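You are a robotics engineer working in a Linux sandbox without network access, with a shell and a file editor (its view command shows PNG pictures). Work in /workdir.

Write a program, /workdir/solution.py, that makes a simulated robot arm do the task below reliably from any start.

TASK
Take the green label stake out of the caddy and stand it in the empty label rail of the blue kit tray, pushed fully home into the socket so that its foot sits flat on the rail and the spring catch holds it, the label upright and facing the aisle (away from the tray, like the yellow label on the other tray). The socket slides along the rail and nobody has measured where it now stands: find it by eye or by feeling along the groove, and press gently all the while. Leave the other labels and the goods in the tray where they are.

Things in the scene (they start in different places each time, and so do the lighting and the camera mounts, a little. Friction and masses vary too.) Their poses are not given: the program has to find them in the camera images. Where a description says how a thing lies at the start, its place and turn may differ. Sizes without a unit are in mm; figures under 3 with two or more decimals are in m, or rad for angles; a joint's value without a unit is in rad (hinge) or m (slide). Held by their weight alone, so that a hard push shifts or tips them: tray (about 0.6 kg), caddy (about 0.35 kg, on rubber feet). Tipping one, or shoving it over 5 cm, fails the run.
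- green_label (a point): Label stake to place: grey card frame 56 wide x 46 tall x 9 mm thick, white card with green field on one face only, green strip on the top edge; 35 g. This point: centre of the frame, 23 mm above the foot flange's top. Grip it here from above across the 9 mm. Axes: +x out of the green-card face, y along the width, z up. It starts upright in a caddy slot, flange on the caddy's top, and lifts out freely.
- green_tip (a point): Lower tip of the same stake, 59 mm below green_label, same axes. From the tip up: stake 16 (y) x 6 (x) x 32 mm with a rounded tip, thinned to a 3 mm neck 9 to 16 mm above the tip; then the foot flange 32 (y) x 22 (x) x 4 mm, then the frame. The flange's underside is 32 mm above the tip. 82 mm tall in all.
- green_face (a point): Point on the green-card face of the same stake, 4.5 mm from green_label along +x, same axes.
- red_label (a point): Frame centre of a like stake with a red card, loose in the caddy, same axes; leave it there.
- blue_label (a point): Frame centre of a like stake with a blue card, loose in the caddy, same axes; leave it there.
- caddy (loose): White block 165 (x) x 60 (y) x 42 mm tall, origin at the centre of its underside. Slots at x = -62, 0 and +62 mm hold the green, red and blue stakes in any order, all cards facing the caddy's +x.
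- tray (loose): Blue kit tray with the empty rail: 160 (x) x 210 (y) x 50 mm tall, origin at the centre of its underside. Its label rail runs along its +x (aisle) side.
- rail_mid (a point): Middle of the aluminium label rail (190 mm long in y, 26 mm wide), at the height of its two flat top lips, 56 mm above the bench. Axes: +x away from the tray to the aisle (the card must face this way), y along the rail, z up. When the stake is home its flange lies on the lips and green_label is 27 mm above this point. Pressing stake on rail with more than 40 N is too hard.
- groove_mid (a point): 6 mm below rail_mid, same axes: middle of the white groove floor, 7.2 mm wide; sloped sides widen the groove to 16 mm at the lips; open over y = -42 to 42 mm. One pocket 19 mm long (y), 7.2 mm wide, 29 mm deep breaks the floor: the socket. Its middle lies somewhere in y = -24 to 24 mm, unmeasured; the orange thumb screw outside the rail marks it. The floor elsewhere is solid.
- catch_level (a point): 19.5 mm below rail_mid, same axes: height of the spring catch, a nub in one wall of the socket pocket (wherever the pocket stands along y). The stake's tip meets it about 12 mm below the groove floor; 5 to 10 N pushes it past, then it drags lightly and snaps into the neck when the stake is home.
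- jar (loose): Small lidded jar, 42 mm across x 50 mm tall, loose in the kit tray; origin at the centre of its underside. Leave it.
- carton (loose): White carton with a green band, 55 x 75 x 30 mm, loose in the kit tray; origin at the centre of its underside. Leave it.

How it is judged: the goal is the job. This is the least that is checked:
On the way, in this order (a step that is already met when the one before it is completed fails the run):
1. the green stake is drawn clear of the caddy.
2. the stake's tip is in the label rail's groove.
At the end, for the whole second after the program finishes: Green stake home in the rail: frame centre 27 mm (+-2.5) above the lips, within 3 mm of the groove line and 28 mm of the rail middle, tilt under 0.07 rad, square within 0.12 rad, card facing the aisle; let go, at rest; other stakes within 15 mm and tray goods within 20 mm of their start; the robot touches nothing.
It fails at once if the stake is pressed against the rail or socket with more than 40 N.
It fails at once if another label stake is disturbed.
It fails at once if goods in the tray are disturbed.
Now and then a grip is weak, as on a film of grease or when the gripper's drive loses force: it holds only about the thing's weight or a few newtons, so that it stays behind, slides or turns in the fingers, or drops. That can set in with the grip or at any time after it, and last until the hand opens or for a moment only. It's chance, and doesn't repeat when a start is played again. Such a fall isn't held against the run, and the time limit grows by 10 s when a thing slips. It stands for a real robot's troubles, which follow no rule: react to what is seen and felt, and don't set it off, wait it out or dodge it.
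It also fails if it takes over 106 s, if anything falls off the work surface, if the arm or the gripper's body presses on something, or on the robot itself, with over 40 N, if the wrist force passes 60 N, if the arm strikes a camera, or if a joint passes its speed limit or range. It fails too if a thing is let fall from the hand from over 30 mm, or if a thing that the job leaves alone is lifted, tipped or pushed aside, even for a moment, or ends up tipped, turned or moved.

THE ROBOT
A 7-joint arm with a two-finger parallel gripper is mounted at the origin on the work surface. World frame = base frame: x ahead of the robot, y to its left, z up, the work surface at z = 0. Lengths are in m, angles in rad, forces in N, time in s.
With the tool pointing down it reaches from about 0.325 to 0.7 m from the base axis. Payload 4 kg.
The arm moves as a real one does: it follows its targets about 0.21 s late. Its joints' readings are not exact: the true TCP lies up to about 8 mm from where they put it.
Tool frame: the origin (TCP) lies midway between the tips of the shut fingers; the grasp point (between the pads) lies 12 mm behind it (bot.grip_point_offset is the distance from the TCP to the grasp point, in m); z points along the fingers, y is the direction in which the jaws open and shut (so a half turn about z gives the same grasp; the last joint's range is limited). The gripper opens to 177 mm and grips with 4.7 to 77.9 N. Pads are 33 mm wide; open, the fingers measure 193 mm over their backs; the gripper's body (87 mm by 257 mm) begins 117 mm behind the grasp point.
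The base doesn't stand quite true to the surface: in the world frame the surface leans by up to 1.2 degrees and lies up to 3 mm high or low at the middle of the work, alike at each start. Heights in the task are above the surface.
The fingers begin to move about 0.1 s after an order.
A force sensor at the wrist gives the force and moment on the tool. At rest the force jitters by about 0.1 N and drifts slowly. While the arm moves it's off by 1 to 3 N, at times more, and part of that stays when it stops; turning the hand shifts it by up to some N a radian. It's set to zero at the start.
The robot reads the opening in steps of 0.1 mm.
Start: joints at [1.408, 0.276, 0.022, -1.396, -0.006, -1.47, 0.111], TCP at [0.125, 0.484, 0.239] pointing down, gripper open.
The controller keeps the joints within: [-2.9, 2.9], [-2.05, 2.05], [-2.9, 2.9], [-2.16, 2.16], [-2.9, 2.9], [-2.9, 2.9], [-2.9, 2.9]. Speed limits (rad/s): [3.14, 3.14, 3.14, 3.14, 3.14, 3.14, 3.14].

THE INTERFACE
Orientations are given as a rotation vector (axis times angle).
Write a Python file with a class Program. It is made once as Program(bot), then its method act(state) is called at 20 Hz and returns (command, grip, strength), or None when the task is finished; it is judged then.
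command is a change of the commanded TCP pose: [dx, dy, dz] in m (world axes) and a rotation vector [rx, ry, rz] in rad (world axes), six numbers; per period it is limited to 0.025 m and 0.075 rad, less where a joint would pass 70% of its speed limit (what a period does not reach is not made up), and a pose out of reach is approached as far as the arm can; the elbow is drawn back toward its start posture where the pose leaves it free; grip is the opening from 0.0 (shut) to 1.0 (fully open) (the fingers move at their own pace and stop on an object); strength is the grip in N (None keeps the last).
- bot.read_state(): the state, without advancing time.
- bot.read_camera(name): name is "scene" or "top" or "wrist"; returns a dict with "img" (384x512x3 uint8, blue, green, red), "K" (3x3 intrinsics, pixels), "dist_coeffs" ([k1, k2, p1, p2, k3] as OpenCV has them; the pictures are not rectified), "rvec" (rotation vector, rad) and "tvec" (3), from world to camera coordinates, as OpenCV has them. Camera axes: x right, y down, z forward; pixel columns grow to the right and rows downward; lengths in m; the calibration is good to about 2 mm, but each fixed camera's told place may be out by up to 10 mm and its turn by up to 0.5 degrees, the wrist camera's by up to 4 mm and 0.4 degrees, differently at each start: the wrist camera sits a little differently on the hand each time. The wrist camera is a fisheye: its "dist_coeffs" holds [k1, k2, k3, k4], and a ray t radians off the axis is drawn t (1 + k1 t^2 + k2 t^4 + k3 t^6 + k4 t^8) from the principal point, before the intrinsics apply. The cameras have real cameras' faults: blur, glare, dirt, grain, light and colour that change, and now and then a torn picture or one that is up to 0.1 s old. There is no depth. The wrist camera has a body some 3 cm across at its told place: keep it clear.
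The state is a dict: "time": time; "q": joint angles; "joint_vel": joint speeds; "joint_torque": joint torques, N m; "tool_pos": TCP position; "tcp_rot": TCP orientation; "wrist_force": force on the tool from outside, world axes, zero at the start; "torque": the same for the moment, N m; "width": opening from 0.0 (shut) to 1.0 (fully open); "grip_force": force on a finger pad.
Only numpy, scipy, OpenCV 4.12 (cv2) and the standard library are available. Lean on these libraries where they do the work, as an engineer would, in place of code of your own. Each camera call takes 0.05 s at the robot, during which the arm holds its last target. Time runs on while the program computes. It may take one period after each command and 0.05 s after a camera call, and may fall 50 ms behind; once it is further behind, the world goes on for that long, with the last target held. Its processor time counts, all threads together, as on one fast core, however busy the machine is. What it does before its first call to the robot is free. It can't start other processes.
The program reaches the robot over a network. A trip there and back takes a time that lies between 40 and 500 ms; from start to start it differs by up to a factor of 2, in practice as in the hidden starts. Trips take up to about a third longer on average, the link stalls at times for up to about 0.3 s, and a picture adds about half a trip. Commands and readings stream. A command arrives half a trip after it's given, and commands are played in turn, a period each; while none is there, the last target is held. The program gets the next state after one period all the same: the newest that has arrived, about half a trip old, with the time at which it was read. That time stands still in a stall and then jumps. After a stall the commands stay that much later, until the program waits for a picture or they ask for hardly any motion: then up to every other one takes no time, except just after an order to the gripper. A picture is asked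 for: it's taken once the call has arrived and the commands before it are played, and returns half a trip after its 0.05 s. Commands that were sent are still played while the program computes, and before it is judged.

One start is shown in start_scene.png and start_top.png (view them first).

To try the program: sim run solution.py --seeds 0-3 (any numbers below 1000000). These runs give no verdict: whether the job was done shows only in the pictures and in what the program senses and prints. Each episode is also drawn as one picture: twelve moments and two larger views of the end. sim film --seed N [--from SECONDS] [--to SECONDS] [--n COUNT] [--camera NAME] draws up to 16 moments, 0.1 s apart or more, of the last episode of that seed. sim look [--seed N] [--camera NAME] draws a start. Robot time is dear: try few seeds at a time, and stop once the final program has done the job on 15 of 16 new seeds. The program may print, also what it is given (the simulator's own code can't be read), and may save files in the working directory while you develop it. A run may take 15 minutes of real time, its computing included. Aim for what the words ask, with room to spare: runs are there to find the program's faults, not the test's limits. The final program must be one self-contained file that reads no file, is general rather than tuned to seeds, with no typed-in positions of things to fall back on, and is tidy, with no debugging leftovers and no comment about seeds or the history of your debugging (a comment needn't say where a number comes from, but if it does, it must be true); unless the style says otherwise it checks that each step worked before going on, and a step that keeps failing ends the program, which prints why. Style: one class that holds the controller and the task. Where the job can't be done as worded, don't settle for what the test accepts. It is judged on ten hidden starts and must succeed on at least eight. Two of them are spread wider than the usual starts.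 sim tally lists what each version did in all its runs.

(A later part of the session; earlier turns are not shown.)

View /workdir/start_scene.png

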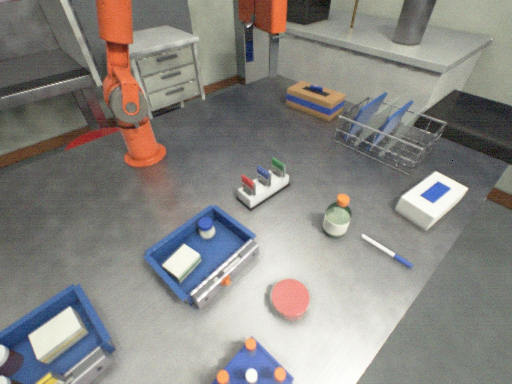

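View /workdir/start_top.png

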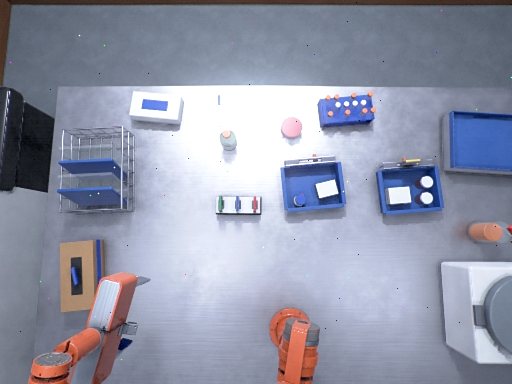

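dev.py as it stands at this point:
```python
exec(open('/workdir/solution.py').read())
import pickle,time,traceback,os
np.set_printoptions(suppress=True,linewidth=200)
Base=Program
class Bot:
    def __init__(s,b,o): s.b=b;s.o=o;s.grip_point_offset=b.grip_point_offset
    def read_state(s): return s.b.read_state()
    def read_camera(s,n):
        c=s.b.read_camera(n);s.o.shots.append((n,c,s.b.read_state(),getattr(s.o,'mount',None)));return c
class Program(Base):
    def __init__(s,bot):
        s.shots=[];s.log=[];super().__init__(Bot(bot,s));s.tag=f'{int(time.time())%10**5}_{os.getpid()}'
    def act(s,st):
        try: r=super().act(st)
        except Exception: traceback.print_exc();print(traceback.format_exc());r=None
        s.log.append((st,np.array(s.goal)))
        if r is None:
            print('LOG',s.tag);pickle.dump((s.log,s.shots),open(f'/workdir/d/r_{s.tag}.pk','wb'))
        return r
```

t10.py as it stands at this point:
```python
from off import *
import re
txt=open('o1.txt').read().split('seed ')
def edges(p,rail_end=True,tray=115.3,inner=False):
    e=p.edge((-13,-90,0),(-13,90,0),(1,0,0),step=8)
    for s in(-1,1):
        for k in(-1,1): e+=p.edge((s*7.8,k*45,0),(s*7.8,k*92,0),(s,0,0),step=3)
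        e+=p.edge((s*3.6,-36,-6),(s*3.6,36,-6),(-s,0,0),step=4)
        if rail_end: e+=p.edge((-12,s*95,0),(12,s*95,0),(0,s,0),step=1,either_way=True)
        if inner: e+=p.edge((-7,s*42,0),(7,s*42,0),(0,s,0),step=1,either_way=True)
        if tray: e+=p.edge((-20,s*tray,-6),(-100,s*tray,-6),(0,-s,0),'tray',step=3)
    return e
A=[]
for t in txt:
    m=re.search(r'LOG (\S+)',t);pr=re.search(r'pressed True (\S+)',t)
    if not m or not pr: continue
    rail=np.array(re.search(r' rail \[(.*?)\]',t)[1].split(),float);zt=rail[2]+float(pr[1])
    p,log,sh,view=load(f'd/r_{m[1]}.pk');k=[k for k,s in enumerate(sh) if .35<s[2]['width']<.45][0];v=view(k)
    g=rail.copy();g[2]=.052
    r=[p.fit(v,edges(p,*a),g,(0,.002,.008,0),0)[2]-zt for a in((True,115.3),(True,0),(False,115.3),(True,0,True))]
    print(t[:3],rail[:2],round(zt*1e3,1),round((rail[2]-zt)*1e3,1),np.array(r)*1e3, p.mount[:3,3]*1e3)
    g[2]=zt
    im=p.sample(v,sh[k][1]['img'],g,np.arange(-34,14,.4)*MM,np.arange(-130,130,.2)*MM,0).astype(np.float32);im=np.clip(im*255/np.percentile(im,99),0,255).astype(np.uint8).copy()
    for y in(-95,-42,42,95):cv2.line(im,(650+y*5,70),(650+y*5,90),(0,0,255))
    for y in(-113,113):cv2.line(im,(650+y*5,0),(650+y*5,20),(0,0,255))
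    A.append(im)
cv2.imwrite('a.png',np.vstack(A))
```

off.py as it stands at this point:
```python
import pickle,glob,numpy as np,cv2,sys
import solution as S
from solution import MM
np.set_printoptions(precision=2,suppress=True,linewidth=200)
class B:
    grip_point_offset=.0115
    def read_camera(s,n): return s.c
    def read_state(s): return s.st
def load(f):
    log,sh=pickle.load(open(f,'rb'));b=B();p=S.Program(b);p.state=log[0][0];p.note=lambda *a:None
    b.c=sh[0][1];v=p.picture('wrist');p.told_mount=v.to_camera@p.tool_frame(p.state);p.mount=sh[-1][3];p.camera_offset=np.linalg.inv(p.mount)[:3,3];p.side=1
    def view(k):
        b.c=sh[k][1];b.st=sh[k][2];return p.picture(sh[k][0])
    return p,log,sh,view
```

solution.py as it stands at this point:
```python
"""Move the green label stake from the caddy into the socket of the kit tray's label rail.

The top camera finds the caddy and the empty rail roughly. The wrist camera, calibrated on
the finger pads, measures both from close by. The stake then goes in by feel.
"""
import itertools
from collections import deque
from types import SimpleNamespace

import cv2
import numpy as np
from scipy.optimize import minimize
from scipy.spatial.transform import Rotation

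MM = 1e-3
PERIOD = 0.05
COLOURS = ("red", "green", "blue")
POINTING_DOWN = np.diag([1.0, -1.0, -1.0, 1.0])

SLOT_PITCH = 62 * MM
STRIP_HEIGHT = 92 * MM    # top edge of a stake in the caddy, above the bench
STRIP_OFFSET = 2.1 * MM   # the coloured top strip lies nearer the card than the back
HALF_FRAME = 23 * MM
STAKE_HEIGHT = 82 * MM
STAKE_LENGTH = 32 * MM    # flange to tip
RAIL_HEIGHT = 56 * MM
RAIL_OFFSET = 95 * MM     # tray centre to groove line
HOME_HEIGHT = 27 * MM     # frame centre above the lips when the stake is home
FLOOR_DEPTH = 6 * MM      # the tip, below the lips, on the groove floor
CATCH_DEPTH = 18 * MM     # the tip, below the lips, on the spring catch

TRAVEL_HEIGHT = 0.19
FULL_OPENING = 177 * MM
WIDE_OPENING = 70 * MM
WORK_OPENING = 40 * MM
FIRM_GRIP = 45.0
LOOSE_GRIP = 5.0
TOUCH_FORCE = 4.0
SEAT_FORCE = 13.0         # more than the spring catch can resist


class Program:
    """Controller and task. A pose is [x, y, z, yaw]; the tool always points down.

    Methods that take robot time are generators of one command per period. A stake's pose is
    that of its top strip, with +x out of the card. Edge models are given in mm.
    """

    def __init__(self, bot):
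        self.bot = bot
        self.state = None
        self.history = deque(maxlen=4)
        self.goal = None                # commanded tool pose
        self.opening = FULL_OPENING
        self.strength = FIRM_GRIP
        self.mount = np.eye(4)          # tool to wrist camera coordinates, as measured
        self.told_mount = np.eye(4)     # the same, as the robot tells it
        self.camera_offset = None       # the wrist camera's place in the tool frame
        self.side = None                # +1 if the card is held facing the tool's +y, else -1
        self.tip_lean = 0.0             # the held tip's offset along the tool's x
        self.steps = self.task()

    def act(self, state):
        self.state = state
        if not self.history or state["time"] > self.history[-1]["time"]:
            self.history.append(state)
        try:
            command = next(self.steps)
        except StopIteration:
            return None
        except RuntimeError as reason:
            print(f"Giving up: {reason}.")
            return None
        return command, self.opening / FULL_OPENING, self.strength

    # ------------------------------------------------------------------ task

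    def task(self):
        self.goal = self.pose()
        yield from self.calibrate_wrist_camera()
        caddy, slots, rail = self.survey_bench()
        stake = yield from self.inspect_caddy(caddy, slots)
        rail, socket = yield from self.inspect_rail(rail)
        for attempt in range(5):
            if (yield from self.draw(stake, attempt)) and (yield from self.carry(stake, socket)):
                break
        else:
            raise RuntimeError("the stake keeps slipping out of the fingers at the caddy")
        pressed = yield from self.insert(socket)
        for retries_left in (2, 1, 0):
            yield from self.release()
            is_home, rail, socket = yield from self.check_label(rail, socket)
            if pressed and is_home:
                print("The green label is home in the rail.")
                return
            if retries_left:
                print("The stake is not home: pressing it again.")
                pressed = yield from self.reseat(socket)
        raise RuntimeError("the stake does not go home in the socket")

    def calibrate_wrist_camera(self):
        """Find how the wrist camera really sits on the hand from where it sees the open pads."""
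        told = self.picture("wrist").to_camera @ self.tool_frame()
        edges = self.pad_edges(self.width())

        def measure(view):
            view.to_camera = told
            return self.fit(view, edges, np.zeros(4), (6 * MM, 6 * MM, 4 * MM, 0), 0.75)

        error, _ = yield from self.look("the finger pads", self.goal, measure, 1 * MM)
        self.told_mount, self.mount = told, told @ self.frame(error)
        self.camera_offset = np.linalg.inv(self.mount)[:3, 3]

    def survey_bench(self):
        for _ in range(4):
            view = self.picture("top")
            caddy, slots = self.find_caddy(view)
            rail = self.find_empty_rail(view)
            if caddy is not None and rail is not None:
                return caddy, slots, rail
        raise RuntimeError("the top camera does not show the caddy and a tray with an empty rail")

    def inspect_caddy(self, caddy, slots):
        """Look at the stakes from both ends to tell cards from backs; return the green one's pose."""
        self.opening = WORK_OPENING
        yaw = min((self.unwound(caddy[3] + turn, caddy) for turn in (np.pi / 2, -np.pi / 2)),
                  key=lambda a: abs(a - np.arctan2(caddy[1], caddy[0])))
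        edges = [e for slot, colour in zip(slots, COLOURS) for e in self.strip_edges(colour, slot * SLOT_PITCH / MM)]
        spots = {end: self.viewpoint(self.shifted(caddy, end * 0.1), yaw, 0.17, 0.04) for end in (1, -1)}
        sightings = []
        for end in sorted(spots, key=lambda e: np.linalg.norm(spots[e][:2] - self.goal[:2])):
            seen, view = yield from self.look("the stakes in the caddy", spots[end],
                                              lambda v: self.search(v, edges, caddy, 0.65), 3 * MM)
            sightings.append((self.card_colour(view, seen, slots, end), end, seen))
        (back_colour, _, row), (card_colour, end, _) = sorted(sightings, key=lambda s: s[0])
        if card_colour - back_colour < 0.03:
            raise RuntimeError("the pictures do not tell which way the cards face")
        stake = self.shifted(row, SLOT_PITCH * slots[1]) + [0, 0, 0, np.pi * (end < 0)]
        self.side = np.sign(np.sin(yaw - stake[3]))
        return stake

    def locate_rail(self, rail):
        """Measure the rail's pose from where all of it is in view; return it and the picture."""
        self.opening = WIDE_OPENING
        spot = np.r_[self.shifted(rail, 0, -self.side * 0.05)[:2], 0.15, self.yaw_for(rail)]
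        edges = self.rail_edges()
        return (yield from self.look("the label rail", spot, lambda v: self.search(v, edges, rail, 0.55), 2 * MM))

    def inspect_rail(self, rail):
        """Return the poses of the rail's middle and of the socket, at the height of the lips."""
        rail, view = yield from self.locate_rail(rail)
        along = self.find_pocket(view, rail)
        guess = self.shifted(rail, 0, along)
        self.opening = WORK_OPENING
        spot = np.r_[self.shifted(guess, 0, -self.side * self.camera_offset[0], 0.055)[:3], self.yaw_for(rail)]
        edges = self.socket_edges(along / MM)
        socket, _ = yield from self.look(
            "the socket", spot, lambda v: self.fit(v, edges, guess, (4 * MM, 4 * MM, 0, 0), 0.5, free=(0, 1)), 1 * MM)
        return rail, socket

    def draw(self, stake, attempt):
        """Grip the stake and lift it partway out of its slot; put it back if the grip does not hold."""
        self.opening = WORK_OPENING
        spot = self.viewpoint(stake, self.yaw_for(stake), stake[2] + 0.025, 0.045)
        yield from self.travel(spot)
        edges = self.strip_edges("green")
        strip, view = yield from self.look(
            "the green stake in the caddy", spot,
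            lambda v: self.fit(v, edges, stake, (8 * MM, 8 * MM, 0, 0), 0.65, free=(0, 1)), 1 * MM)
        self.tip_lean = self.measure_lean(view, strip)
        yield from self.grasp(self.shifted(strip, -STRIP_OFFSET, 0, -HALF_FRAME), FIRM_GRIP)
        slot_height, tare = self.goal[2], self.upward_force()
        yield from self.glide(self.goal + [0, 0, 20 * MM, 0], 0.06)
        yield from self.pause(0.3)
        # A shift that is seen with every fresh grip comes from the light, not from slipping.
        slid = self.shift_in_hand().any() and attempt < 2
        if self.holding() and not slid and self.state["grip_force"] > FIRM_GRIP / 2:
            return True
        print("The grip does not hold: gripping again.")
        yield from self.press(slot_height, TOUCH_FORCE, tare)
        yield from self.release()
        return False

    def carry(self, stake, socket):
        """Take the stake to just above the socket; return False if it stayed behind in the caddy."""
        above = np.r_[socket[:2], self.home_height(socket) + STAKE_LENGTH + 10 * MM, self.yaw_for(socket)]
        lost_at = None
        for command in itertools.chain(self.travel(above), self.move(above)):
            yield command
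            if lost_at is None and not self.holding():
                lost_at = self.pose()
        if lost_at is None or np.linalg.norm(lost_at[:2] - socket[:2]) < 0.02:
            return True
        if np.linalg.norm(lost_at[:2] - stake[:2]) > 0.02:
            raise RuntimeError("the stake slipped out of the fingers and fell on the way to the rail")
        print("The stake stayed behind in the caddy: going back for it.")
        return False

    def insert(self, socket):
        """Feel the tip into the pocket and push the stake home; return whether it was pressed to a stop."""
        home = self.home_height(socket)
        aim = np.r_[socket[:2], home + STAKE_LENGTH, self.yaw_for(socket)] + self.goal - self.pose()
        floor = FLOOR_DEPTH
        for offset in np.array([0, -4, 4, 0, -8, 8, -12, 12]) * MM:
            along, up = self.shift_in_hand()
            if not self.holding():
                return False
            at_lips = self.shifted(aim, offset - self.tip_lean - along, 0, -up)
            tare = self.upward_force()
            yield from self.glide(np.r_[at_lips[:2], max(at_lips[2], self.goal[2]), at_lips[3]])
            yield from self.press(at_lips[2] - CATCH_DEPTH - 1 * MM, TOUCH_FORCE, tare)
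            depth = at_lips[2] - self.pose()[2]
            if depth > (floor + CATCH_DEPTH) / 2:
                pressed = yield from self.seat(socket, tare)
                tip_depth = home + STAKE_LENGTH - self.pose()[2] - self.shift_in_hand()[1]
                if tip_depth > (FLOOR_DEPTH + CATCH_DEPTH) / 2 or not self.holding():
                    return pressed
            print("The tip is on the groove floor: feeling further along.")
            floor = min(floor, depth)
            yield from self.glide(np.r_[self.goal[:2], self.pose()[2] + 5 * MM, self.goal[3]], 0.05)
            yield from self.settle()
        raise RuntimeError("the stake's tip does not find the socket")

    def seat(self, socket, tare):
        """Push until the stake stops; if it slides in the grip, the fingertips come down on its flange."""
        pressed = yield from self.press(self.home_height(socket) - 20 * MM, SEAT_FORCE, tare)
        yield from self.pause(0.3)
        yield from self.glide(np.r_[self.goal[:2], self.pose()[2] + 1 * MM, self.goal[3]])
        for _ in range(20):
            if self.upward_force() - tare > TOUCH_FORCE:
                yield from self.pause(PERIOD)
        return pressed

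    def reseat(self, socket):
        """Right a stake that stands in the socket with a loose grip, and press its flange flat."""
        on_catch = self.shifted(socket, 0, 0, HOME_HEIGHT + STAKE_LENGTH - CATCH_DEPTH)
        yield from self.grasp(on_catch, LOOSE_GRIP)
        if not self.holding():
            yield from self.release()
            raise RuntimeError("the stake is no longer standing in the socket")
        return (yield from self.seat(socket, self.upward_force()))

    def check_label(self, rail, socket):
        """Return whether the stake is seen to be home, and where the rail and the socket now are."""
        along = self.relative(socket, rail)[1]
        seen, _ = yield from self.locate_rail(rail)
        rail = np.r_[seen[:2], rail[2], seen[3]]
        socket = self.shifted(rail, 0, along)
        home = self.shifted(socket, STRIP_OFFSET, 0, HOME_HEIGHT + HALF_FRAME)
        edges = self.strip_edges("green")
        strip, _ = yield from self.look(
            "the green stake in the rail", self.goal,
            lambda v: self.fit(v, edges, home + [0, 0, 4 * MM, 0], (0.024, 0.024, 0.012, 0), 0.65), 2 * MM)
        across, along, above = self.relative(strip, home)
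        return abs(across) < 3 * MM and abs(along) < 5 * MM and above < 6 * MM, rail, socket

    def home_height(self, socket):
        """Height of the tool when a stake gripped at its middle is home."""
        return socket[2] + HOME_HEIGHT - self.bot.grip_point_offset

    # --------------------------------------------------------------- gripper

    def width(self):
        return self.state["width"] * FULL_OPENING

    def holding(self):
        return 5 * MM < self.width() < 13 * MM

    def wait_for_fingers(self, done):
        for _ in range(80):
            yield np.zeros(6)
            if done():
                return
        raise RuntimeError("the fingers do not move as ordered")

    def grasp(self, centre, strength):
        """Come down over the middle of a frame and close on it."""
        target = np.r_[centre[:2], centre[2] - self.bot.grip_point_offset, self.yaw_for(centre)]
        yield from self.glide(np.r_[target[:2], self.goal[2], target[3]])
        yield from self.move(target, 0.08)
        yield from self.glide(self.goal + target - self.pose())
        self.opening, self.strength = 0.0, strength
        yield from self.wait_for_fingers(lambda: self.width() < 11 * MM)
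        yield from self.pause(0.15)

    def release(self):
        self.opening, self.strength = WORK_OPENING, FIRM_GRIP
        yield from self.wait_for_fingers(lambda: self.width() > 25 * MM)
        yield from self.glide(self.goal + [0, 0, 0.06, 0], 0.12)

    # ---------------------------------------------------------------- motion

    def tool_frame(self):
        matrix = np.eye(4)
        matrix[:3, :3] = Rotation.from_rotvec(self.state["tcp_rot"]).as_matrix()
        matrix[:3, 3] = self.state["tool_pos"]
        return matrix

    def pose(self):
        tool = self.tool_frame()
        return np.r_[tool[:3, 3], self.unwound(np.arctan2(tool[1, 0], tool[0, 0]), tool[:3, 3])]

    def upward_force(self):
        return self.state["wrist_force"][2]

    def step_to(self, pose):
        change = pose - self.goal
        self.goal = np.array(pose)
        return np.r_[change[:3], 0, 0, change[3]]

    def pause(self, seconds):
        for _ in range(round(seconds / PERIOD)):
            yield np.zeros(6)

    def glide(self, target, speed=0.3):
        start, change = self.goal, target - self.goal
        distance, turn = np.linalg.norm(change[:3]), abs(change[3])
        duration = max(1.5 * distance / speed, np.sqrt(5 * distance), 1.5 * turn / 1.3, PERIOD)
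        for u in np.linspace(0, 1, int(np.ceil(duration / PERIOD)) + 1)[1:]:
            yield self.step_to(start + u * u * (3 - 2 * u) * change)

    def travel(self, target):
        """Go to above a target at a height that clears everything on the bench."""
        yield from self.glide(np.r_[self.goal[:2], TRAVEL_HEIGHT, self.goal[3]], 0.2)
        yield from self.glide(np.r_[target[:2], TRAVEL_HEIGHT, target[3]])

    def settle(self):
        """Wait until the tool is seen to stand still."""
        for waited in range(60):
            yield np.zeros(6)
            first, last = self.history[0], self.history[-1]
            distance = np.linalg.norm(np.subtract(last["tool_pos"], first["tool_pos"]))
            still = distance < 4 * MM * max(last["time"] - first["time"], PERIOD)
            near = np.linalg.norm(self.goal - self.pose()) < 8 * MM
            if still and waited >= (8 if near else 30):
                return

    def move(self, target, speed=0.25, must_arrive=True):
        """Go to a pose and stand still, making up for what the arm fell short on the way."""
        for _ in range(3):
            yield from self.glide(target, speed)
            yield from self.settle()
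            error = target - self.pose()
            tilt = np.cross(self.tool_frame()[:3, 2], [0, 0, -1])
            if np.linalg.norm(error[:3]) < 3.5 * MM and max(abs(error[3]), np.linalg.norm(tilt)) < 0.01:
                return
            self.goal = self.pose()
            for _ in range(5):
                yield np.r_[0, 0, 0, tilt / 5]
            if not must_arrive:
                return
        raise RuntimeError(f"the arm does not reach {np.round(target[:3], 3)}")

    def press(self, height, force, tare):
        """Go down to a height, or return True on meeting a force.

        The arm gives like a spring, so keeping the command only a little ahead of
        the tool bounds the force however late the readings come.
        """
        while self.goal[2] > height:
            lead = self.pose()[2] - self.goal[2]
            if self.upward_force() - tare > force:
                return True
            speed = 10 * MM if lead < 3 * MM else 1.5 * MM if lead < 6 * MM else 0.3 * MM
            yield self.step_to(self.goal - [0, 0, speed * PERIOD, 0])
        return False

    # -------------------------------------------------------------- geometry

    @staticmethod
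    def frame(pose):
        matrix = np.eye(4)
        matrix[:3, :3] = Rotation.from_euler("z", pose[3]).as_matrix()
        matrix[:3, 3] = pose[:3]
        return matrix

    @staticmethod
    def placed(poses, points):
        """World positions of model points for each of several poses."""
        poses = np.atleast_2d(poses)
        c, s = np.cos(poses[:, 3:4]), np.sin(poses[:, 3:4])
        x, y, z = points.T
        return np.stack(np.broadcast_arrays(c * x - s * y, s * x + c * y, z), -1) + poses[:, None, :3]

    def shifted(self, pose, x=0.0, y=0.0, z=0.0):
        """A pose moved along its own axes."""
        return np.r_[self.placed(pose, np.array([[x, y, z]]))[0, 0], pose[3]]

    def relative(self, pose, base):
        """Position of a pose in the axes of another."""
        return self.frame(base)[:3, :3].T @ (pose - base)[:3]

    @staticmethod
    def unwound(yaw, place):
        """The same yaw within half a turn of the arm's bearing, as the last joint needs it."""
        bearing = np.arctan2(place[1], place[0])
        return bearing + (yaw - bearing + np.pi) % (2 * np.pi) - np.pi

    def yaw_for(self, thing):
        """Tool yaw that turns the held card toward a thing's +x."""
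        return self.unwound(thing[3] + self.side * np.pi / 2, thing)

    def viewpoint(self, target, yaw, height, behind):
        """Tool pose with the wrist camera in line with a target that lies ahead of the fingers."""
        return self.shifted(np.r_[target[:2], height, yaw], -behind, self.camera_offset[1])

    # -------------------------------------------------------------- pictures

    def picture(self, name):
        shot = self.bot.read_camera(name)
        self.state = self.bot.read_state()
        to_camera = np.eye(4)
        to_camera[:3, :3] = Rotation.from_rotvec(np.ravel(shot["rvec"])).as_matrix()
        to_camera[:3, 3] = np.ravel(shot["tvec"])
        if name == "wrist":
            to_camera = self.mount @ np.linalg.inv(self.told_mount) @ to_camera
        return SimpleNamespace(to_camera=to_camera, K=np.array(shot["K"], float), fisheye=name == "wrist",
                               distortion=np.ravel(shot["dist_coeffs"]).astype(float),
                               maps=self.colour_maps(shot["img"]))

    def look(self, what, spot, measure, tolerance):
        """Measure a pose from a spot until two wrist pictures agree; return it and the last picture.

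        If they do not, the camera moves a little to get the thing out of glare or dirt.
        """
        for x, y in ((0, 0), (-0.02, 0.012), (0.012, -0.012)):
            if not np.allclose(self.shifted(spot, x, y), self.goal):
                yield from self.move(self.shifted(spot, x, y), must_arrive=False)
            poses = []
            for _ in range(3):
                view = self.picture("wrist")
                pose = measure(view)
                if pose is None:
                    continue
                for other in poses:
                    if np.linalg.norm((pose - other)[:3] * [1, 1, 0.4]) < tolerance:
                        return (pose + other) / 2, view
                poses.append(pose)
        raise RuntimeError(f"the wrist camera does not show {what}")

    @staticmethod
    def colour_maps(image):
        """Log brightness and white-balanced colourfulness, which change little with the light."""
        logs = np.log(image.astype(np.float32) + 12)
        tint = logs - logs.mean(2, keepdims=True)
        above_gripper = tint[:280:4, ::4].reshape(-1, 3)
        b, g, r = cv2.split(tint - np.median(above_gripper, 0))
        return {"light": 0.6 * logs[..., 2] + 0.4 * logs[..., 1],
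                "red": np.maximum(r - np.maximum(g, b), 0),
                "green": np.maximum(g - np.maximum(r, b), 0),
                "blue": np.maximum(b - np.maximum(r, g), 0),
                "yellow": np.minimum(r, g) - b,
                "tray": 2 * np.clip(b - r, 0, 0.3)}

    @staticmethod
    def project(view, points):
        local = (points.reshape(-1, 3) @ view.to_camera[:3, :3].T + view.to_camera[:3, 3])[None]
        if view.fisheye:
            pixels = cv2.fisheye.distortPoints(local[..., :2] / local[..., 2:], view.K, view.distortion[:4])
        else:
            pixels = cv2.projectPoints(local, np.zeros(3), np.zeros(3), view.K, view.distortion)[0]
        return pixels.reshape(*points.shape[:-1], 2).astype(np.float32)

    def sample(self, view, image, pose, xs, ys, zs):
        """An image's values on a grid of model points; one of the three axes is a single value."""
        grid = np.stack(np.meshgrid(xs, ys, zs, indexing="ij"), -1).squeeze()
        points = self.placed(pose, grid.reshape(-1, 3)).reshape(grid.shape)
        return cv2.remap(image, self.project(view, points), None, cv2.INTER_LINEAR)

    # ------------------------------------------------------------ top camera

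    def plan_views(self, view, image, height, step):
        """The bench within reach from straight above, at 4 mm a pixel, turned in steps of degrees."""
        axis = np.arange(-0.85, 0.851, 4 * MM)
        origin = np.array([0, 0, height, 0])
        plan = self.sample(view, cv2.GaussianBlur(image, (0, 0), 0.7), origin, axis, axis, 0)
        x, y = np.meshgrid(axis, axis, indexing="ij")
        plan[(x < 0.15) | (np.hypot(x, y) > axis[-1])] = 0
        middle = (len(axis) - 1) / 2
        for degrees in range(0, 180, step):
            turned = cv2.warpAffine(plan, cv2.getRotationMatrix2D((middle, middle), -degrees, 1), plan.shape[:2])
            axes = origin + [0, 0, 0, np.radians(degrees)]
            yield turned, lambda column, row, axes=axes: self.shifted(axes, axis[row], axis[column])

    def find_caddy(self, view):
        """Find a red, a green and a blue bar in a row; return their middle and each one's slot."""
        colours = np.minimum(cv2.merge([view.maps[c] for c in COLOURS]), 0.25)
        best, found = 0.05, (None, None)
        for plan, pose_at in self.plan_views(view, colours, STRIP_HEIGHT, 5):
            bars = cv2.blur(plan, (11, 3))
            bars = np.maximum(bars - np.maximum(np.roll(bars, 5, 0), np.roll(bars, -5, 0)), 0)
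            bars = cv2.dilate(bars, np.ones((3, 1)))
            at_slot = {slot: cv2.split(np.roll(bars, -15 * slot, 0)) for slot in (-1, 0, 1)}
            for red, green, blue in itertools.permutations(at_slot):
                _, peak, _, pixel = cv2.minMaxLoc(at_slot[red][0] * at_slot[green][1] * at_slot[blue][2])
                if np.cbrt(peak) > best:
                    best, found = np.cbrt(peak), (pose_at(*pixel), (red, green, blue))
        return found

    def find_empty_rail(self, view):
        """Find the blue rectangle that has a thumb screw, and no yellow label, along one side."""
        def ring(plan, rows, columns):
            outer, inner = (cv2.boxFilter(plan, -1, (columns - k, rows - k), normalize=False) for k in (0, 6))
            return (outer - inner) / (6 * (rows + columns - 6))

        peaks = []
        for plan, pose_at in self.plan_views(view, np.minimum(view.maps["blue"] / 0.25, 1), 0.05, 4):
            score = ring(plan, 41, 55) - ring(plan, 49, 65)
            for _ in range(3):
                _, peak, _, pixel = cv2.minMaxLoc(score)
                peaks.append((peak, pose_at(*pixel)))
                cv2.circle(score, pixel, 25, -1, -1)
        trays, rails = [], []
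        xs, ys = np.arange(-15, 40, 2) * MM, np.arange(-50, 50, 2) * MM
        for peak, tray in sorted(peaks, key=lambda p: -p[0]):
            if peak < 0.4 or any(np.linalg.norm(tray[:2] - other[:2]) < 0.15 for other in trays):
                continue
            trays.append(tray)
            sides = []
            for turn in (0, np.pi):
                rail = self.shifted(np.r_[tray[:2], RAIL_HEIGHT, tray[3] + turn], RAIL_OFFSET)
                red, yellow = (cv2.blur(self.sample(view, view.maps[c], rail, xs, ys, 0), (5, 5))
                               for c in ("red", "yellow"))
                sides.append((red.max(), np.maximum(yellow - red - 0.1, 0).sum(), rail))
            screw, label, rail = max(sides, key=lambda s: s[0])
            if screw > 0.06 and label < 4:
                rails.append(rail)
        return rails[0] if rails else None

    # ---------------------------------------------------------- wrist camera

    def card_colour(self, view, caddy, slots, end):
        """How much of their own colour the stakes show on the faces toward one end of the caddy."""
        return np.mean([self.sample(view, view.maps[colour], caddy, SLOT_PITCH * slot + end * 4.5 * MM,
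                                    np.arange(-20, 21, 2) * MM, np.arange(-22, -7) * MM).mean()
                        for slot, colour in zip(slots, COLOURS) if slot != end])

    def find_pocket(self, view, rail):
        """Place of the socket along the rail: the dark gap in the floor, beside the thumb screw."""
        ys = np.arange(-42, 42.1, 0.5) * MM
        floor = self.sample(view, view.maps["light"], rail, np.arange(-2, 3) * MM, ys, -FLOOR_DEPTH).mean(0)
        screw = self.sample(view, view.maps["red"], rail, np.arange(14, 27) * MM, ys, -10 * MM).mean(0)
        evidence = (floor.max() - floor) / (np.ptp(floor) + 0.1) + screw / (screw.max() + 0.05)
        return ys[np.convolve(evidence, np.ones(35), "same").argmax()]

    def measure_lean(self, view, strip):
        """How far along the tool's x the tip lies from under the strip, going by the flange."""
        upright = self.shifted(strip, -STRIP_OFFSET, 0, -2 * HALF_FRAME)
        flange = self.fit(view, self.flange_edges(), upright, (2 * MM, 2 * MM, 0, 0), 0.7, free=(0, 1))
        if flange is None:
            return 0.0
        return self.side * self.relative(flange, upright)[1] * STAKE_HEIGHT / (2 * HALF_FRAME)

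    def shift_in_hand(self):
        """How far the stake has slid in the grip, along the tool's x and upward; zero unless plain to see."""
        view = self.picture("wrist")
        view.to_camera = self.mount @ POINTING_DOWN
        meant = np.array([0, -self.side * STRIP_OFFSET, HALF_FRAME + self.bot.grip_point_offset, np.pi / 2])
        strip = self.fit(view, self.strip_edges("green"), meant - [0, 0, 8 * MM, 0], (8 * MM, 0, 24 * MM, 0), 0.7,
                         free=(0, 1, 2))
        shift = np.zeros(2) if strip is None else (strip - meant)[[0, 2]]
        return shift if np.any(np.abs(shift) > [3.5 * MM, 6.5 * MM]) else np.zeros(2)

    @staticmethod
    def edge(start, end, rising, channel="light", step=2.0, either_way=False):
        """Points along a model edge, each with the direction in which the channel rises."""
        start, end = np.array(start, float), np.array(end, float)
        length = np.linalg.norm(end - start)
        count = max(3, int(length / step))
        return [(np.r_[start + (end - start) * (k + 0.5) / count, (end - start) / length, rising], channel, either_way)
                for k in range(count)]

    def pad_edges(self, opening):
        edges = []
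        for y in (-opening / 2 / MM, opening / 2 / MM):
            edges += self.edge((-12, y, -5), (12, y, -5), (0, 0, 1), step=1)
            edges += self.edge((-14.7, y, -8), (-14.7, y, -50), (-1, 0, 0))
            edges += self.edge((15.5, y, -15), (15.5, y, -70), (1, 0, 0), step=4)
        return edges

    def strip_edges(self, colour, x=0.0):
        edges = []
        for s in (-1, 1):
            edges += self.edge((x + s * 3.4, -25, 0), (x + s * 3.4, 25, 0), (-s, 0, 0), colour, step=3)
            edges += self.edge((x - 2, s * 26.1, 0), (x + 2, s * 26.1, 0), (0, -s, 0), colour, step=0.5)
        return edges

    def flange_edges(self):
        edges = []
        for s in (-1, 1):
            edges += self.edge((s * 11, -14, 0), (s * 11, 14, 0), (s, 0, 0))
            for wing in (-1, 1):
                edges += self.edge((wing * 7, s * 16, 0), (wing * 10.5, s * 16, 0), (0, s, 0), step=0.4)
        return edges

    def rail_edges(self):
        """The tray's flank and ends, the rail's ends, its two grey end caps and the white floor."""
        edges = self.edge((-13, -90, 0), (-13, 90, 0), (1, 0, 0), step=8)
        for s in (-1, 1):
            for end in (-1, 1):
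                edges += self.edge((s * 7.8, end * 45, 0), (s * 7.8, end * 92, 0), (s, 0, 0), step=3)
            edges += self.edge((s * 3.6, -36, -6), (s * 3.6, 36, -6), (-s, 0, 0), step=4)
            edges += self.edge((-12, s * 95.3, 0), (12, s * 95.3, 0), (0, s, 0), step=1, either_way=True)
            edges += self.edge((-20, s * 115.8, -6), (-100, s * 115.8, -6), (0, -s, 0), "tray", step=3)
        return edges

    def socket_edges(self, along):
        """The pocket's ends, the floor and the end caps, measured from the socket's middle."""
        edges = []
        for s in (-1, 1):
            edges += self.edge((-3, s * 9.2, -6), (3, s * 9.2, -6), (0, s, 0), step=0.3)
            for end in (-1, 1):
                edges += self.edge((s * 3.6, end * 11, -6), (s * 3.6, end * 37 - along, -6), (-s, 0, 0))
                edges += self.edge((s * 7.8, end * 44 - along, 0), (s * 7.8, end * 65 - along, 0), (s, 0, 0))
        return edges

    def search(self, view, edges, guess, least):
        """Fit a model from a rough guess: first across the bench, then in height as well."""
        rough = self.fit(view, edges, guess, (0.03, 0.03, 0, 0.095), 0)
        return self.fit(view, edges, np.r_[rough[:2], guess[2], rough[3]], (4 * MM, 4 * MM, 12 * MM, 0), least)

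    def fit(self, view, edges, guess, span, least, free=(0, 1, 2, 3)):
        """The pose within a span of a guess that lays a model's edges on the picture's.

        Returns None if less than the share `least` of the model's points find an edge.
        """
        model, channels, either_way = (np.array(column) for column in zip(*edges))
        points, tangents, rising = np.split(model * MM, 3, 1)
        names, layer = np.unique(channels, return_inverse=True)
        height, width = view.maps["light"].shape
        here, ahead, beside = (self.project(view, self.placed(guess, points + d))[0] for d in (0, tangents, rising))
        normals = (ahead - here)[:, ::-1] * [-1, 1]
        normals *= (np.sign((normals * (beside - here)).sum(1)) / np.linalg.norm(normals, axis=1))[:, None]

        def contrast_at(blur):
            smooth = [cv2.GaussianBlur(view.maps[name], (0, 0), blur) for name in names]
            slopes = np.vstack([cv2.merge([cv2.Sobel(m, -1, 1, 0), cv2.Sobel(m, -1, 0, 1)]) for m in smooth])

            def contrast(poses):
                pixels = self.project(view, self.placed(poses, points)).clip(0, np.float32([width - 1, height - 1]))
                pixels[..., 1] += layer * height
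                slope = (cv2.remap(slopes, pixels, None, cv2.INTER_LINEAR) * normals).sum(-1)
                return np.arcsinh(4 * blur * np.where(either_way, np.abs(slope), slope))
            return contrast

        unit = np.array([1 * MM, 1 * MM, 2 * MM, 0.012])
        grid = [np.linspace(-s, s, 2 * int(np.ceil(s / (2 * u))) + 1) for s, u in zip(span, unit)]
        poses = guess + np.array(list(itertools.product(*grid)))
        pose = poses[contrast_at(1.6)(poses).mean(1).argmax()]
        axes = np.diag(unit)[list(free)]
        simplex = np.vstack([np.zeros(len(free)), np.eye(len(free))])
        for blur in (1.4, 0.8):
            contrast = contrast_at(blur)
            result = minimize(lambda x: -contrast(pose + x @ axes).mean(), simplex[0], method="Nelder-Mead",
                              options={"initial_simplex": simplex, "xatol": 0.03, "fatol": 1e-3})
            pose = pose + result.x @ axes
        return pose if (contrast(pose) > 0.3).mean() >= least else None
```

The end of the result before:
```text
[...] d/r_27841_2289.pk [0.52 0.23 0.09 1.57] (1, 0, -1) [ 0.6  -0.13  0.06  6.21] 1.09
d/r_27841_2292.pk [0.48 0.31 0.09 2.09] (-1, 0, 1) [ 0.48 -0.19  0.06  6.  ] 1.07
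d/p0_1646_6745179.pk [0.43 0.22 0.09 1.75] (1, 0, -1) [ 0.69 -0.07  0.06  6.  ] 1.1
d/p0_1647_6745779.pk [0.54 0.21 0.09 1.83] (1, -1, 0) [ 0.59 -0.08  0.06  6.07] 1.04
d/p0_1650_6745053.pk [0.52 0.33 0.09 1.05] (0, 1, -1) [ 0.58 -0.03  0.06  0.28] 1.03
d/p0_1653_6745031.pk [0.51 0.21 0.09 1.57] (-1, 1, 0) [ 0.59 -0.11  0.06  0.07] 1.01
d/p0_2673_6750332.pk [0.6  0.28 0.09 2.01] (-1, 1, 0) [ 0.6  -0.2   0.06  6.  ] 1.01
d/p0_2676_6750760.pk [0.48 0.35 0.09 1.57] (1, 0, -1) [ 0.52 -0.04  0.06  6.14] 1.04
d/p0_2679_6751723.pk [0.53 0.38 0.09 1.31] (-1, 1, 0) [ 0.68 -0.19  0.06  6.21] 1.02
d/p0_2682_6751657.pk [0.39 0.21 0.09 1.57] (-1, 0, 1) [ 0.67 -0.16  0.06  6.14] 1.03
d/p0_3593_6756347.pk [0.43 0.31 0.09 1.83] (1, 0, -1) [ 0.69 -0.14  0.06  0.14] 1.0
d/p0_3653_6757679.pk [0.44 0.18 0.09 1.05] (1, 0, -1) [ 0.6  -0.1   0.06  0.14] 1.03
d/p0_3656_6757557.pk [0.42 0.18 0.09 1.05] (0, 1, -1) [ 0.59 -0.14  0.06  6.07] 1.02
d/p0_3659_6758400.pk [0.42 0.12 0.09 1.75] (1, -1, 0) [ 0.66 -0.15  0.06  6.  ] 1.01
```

```bash
cd /workdir; python3 - <<'E'
s=open('solution.py').read()
a='''                rails.append(rail)
        return rails[0] if rails else None'''
assert a in s
s=s.replace(a,'''                rails.append((peak - 0.1 * label, rail))
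        return max(rails, key=lambda r: r[0])[1] if rails else None''')
open('solution.py','w').write(s)
E
cat > dev.py <<'E'
SRC=open('/workdir/solution.py').read()
#PATCH
exec(SRC)
import pickle,time,traceback,os
np.set_printoptions(suppress=True,linewidth=200,precision=1)
Base=Program
class Bot:
    def __init__(s,b,o): s.b=b;s.o=o;s.grip_point_offset=b.grip_point_offset
    def read_state(s): return s.b.read_state()
    def read_camera(s,n):
        c=s.b.read_camera(n);s.o.shots.append((n,c,s.b.read_state(),s.o.mount));return c
class Program(Base):
    def __init__(s,bot):
        s.shots=[];s.log=[];super().__init__(Bot(bot,s));s.tag=f'{int(time.time())%10**5}_{os.getpid()}'
    def say(s,*a): print(f"{s.state['time']:.1f}",*a)
    def look(s,what,*a):
        n=len(s.shots);r=yield from super().look(what,*a);s.say(what,r[0]*1e3,len(s.shots)-n);return r
    def press(s,h,f,t):
        r=yield from super().press(h,f,t);s.say('press',r,f,round((s.pose()[2]-h)*1e3,1),round(s.state['grip_force']));return r
    def shift_in_hand(s):
        r=super().shift_in_hand();s.say('hand',r*1e3,None if s.last is None else s.last[:3]*1e3-[0,0,34.5],round(s.state['grip_force']));return r
    def fit(s,*a,**k):
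        s.last=super().fit(*a,**k);return s.last
    def relative(s,a,b):
        r=super().relative(a,b);s.say('rel',r*1e3);return r
    def act(s,st):
        try: r=super().act(st)
        except Exception: print(traceback.format_exc());r=None
        s.log.append((st,np.array(s.goal)))
        if r is None:
            print('LOG',s.tag);pickle.dump((s.log,s.shots),open(f'/workdir/d/r_{s.tag}.pk','wb'))
        return r
E
python3 - <<'E'
d=open('/workdir/dev.py').read()
def mk(n,*reps):
    open(f'/workdir/dev{n}.py','w').write(d.replace('#PATCH','\n'.join(f'assert {a!r} in SRC\nSRC=SRC.replace({a!r},{b!r})' for a,b in reps)))
mk('B',('yaw = min((self.unw','yaw = max((self.unw'))
mk('C',('        pressed = yield from self.insert(socket)\n','        self.opening=0.02\n        yield from self.pause(0.8)\n        self.opening=0\n        yield from self.pause(0.8)\n        pressed = yield from self.insert(socket)\n'))
mk('D',('offset - self.tip_lean','offset - 0.0055 - self.tip_lean'),('        lost_at = None\n','        lost_at = None\n        if not hasattr(self,"once"):\n            self.once=1\n            self.opening=0.02\n            yield from self.pause(0.6)\n            yield from self.glide(self.goal+[0,0,.025,0])\n            yield from self.pause(0.4)\n            self.opening=0\n            yield from self.pause(0.6)\n'))
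E
sim run devB.py --seeds 1 | grep -v drawn; sim run devC.py --seeds 15| grep -v drawn; sim run devD.py --seeds 18| grep -v drawn
```

```text
seed 1: ran (53.4 s, 2.26 s of it while the program computed)
  peaks (forces smoothed over 0.04 s; joint_speed as a share of its limit): {'wrist_N': 16.8, 'joint_speed': 0.38}
  printed:
    1.0 the finger pads [-0.5 -2.3  0.2 -2.8] 2
    6.3 the stakes in the caddy [ 529.5  329.8   93.1 1074.6] 2
    9.6 the stakes in the caddy [ 527.8  329.2   92.1 1073.8] 2
    15.8 the label rail [591.  -34.2  50.8 273.1] 2
    18.3 the socket [593.7 -43.6  50.8 273.1] 2
    26.3 the green stake in the caddy [ 558.3  384.3   92.1 4215.4] 2
    26.3 rel [-0.1 -0.3  0. ]
    30.6 hand [0. 0.] [-1.3  1.3 -2. ] 45
    38.0 hand [0. 0.] [-0.4  1.4  1.2] 45
    42.3 press False 4.0 3.1 45
    45.6 press True 13.0 20.7 45
    47.4 hand [0. 0.] [-0.6  1.3  0.8] 45
    48.6 rel [ 0.  -9.7  0. ]
    51.0 the label rail [589.1 -34.4  51.7 272. ] 2
    51.9 the green stake in the rail [592.6 -43.6  99.1 277. ] 2
    51.9 rel [-1.2  0.  -1.8]
    The green label is home in the rail.
    LOG 28193_14397
1 run
seed 15: ran (82.12 s, 1.55 s of it while the program computed)
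  peaks (forces smoothed over 0.04 s; joint_speed as a share of its limit): {'wrist_N': 10.26, 'joint_speed': 0.55}
  printed:
    1.4 the finger pads [ 1.6 -3.4 -1.7  6.2] 2
    7.2 the stakes in the caddy [ 437.9  146.7   88.3 1207. ] 2
    10.6 the stakes in the caddy [ 439.3  147.3   92.7 1210.5] 2
    15.3 the label rail [ 631.8 -133.1   51.6 6016.7] 2
    18.0 the socket [ 633.2 -129.4   51.6 6016.7] 2
    23.4 the green stake in the caddy [ 438.8  147.1   88.3 4348.6] 2
    23.4 rel [0.  0.3 0. ]
    28.1 hand [ -0.3 -18.9] [ -0.3  -1.9 -18.9] 1
    The grip does not hold: gripping again.
    31.9 press False 4.0 3.0 1
    37.0 the green stake in the caddy [ 438.5  146.9   88.3 4348.6] 2
    37.0 rel [-0.  -0.1  0. ]
    41.7 hand [0. 0.] [-0.7 -2.1  0.1] 45
    48.3 hand [0. 0.] None 45
    51.5 press True 4.0 16.4 45
    The tip is on the groove floor: feeling further along.
    52.7 hand [0. 0.] None 45
    54.4 press True 4.0 18.6 45
    The tip is on the groove floor: feeling further along.
    56.3 hand [0. 0.] None 45
    58.4 press True 4.0 18.6 45
    The tip is on the groove floor: feeling further along.
    60.4 hand [0. 0.] None 45
    62.5 press True 4.0 18.6 45
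    The tip is on the groove floor: feeling further along.
    64.5 hand [0. 0.] None 45
    66.7 press True 4.0 18.5 45
    The tip is on the groove floor: feeling further along.
    68.7 hand [0. 0.] None 45
    70.8 press True 4.0 18.8 45
    The tip is on the groove floor: feeling further along.
    72.7 hand [0. 0.] None 45
    75.1 press True 4.0 18.6 45
    The tip is on the groove floor: feeling further along.
    77.0 hand [0. 0.] None 45
    79.1 press True 4.0 19.0 45
    The tip is on the groove floor: feeling further along.
    Giving up: the stake's tip does not find the socket.
    LOG 28251_15835
1 run
seed 18: ran (79.95 s, 2.21 s of it while the program computed)
  peaks (forces smoothed over 0.04 s; joint_speed as a share of its limit): {'wrist_N': 18.31, 'joint_speed': 0.38}
  printed:
    1.1 the finger pads [-1.4  1.  -1.8  3.1] 2
    6.1 the stakes in the caddy [ 471.1  316.5   92.  2098.7] 2
    9.1 the stakes in the caddy [ 473.4  317.1   95.2 2099.5] 2
    13.8 the label rail [ 486.6 -187.4   49.1 6034.5] 2
    16.1 the socket [ 492.2 -166.1   49.1 6034.5] 2
    22.0 the green stake in the caddy [ 472.2  316.8   92.  5240.3] 2
    22.0 rel [0.2 1.2 0. ]
    26.4 hand [0. 0.] [-0.2 -1.9 -0.6] 45
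    The stake stayed behind in the caddy: going back for it.
    38.2 the green stake in the caddy [ 473.6  316.6   92.  5240.3] 2
    38.2 rel [0.2 1.2 0. ]
    42.6 hand [0. 0.] [-0.3 -1.9 -0.7] 45
    47.8 hand [0. 0.] [-0.4 -2.  -0.9] 45
    50.8 press True 4.0 15.0 45
    The tip is on the groove floor: feeling further along.
    52.4 hand [0. 0.] [-0.6 -2.  -1.3] 45
    54.1 press True 4.0 15.0 45
    The tip is on the groove floor: feeling further along.
    55.8 hand [0. 0.] [-0.4 -2.  -1. ] 45
    57.6 press True 4.0 14.6 45
    The tip is on the groove floor: feeling further along.
    59.1 hand [0. 0.] [-1.2 -2.2 -2.6] 45
    60.8 press True 4.0 14.9 45
    The tip is on the groove floor: feeling further along.
    62.4 hand [0. 0.] [-0.5 -2.  -1.2] 45
    64.1 press True 4.0 15.0 45
    The tip is on the groove floor: feeling further along.
    65.8 hand [0. 0.] [-0.4 -2.  -1.1] 45
    69.5 press False 4.0 2.7 45
    71.9 press True 13.0 21.8 45
    73.8 hand [0. 0.] [-0.3 -2.  -0.6] 45
    75.0 rel [ 0.2 22.   0. ]
    77.4 the label rail [ 485.6 -187.    49.  6037.5] 2
    78.4 the green stake in the rail [ 493.7 -165.1   97.1 6043.8] 2
    78.4 rel [ 0.5  1.2 -2. ]
    The green label is home in the rail.
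    LOG 28358_17863
1 run
```

```bash
cd /workdir; cat > t13.py <<'E'
from off import *
import re
txt=open('o1.txt').read().split('seed ')
R=[]
for t in txt:
    m=re.search(r'LOG (\S+)',t);pr=re.search(r'pressed True (\S+)',t)
    if not m or not pr: continue
    rail=np.array(re.search(r' rail \[(.*?)\]',t)[1].split(),float);rail[2]+=float(pr[1]);along=float(re.search(r'pocket (\S+)',t)[1]);lean=float(re.search(r'strip \[.*\] (\S+)',t)[1])
    p,log,sh,view=load(f'd/r_{m[1]}.pk');ks=[k for k,s in enumerate(sh) if .35<s[2]['width']<.45]
    def screw(v,r,along):
        e=[]
        for s in(-1,1): e+=p.edge((14,s*12.7,-8),(15.5,s*12.7,-8),(0,-s,0),'red',step=.3)+p.edge((17,s*6.5,-12),(23,s*6.5,-12),(0,-s,0),'red',step=.5)
        return p.fit(v,e,p.shifted(r,0,along),(.002,.004,0,0),0,free=(0,1))
    v=view(ks[0]);r0=p.fit(v,p.rail_edges(),rail,(.004,.004,0,0),0,free=(0,1,3))
    v2=view(ks[1]+1);s2=p.fit(v2,p.socket_edges(along*1e3),p.shifted(r0,0,along),(.004,.004,0,0),0,free=(0,1));sc2=screw(v2,r0,along)
    v=view(ks[2]);r1=p.fit(v,p.rail_edges(),rail,(.004,.004,0,0),0,free=(0,1,3));sc=screw(v,r1,along)
    st=p.fit(v,p.strip_edges('green'),p.shifted(r1,.002,along,.05),(.004,.004,0,0),0,free=(0,1))
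    fl=p.fit(v,p.flange_edges(),p.shifted(r1,0,along,.004),(.002,.004,0,0),0,free=(0,1))
    hs=[]
    for k in [k for k,s in enumerate(sh) if s[2]['width']<.1][:2]:
        w=view(k);w.to_camera=p.mount@S.POINTING_DOWN;hs.append(p.fit(w,p.strip_edges('green'),np.array([0,-.002,.0345,np.pi/2]),(.004,0,0,0),0,free=(0,1))[0])
    row=np.array([lean,*hs,p.relative(s2,sc2)[1],p.relative(st,sc)[1],p.relative(fl,sc)[1]])*1e3;R.append(row);print(t[:3],row)
print('lean hand hand pocket-screw strip-screw flange-screw',np.mean(R,0),np.std(R,0))
E
python3 t13.py
```

```text
Traceback (most recent call last):
  File "/workdir/t13.py", line 9, in <module>
    p,log,sh,view=load(f'd/r_{m[1]}.pk');ks=[k for k,s in enumerate(sh) if .35<s[2]['width']<.45]
                  ~~~~^^^^^^^^^^^^^^^^^^
  File "/workdir/off.py", line 11, in load
    b.c=sh[0][1];v=p.picture('wrist');p.told_mount=v.to_camera@p.tool_frame(p.state);p.mount=sh[-1][3];p.camera_offset=np.linalg.inv(p.mount)[:3,3];p.side=1
                   ~~~~~~~~~^^^^^^^^^
  File "/workdir/solution.py", line 411, in picture
    self.state = self.bot.read_state()
                 ~~~~~~~~~~~~~~~~~~~^^
  File "/workdir/off.py", line 8, in read_state
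    def read_state(s): return s.st
                              ^^^^
AttributeError: 'B' object has no attribute 'st'
```

```bash
cd /workdir; sed -i 's/p.state=log\[0\]\[0\];p.note=lambda \*a:None/b.st=log[0][0]/; s/p.tool_frame(p.state)/p.tool_frame()/' off.py; python3 t13.py
```

```text
7:  [ 0.2  -0.13  0.17 -0.14  0.33  0.92]
8:  [ 2.3  -0.08 -0.03  0.18 -2.35 -1.73]
9:  [ 1.1  -1.06 -0.97 -0.01 -1.35 -0.68]
10: [ 1.1  -1.08 -1.08 -0.1  -1.43 -0.54]
11: [ 1.4   0.15  0.15  0.13 -1.13  0.23]
12: [ 0.8  -0.77 -0.34  0.2  -0.55  0.06]
13: [ 0.5  -0.82 -0.64  0.35 -0.93  0.48]
14: [ 0.8  -0.66 -0.66 -0.22 -0.53  0.16]
16: [ 1.   -0.67 -0.13 -0.35 -0.94 -0.25]
17: [ 1.4  -0.28 -0.59  0.33 -0.74  0.32]
18: [ 1.3  -0.1  -0.09 -0.11 -0.94 -0.3 ]
lean hand hand pocket-screw strip-screw flange-screw [ 1.08 -0.5  -0.38  0.02 -0.96 -0.12] [0.52 0.41 0.41 0.22 0.63 0.68]
```

```bash
cd /workdir; cat > t14.py <<'E'
from off import *
for f in sorted(glob.glob('d/r_*')):
    log,sh=pickle.load(open(f,'rb'))
    L=[s for s,g in log if s['width']<.1 and s['tool_pos'][1]<.05 and s['tool_pos'][2]<.12]
    F=np.array([s['wrist_force'][2] for s in L]);Z=np.array([s['tool_pos'][2] for s in L])*1e3
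    if not len(F) or F.max()<11: continue
    e=np.argmax(F>11);zh=Z[e];F=F[:e];Z=Z[:e]-zh
    if not (Z>30).any(): continue
    t=np.median(F[(Z>30)][-30:]);F=F-t
    print(f,'free max',F[(Z>17)&(Z<42)].max().round(1),'catch',F[(Z>6)&(Z<17)].max().round(1),'first>2.5 at',Z[(F>2.5)&(Z<42)][0].round(1))
E
python3 t14.py
```

```text
d/r_27204913.pk free max 0.5 catch 3.6 first>2.5 at 13.2
d/r_27418_11944.pk free max 3.5 catch 3.9 first>2.5 at 25.6
d/r_27418_11946.pk free max 2.4 catch 4.4 first>2.5 at 13.0
d/r_27642_18055.pk free max 0.9 catch 3.5 first>2.5 at 12.9
d/r_27642_18056.pk free max 0.5 catch 4.4 first>2.5 at 13.0
d/r_27700_21451.pk free max 0.4 catch 3.6 first>2.5 at 12.9
d/r_27700_21452.pk free max 0.3 catch 3.3 first>2.5 at 13.0
d/r_27701_21453.pk free max 0.6 catch 3.7 first>2.5 at 12.9
d/r_27701_21454.pk free max 0.6 catch 5.1 first>2.5 at 13.0
d/r_27744_25777.pk free max 0.2 catch 3.0 first>2.5 at 12.6
d/r_27750_26177.pk free max 0.6 catch 3.5 first>2.5 at 12.9
d/r_27757_27081.pk free max 0.6 catch 4.6 first>2.5 at 13.0
d/r_27785_29854.pk free max 0.3 catch 5.7 first>2.5 at 13.1
d/r_27841_2286.pk free max 0.4 catch 3.5 first>2.5 at 12.9
d/r_27841_2289.pk free max 0.3 catch 4.1 first>2.5 at 13.0
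d/r_27841_2292.pk free max 0.5 catch 3.9 first>2.5 at 12.9
d/r_28193_14397.pk free max 0.7 catch 3.3 first>2.5 at 12.9
```

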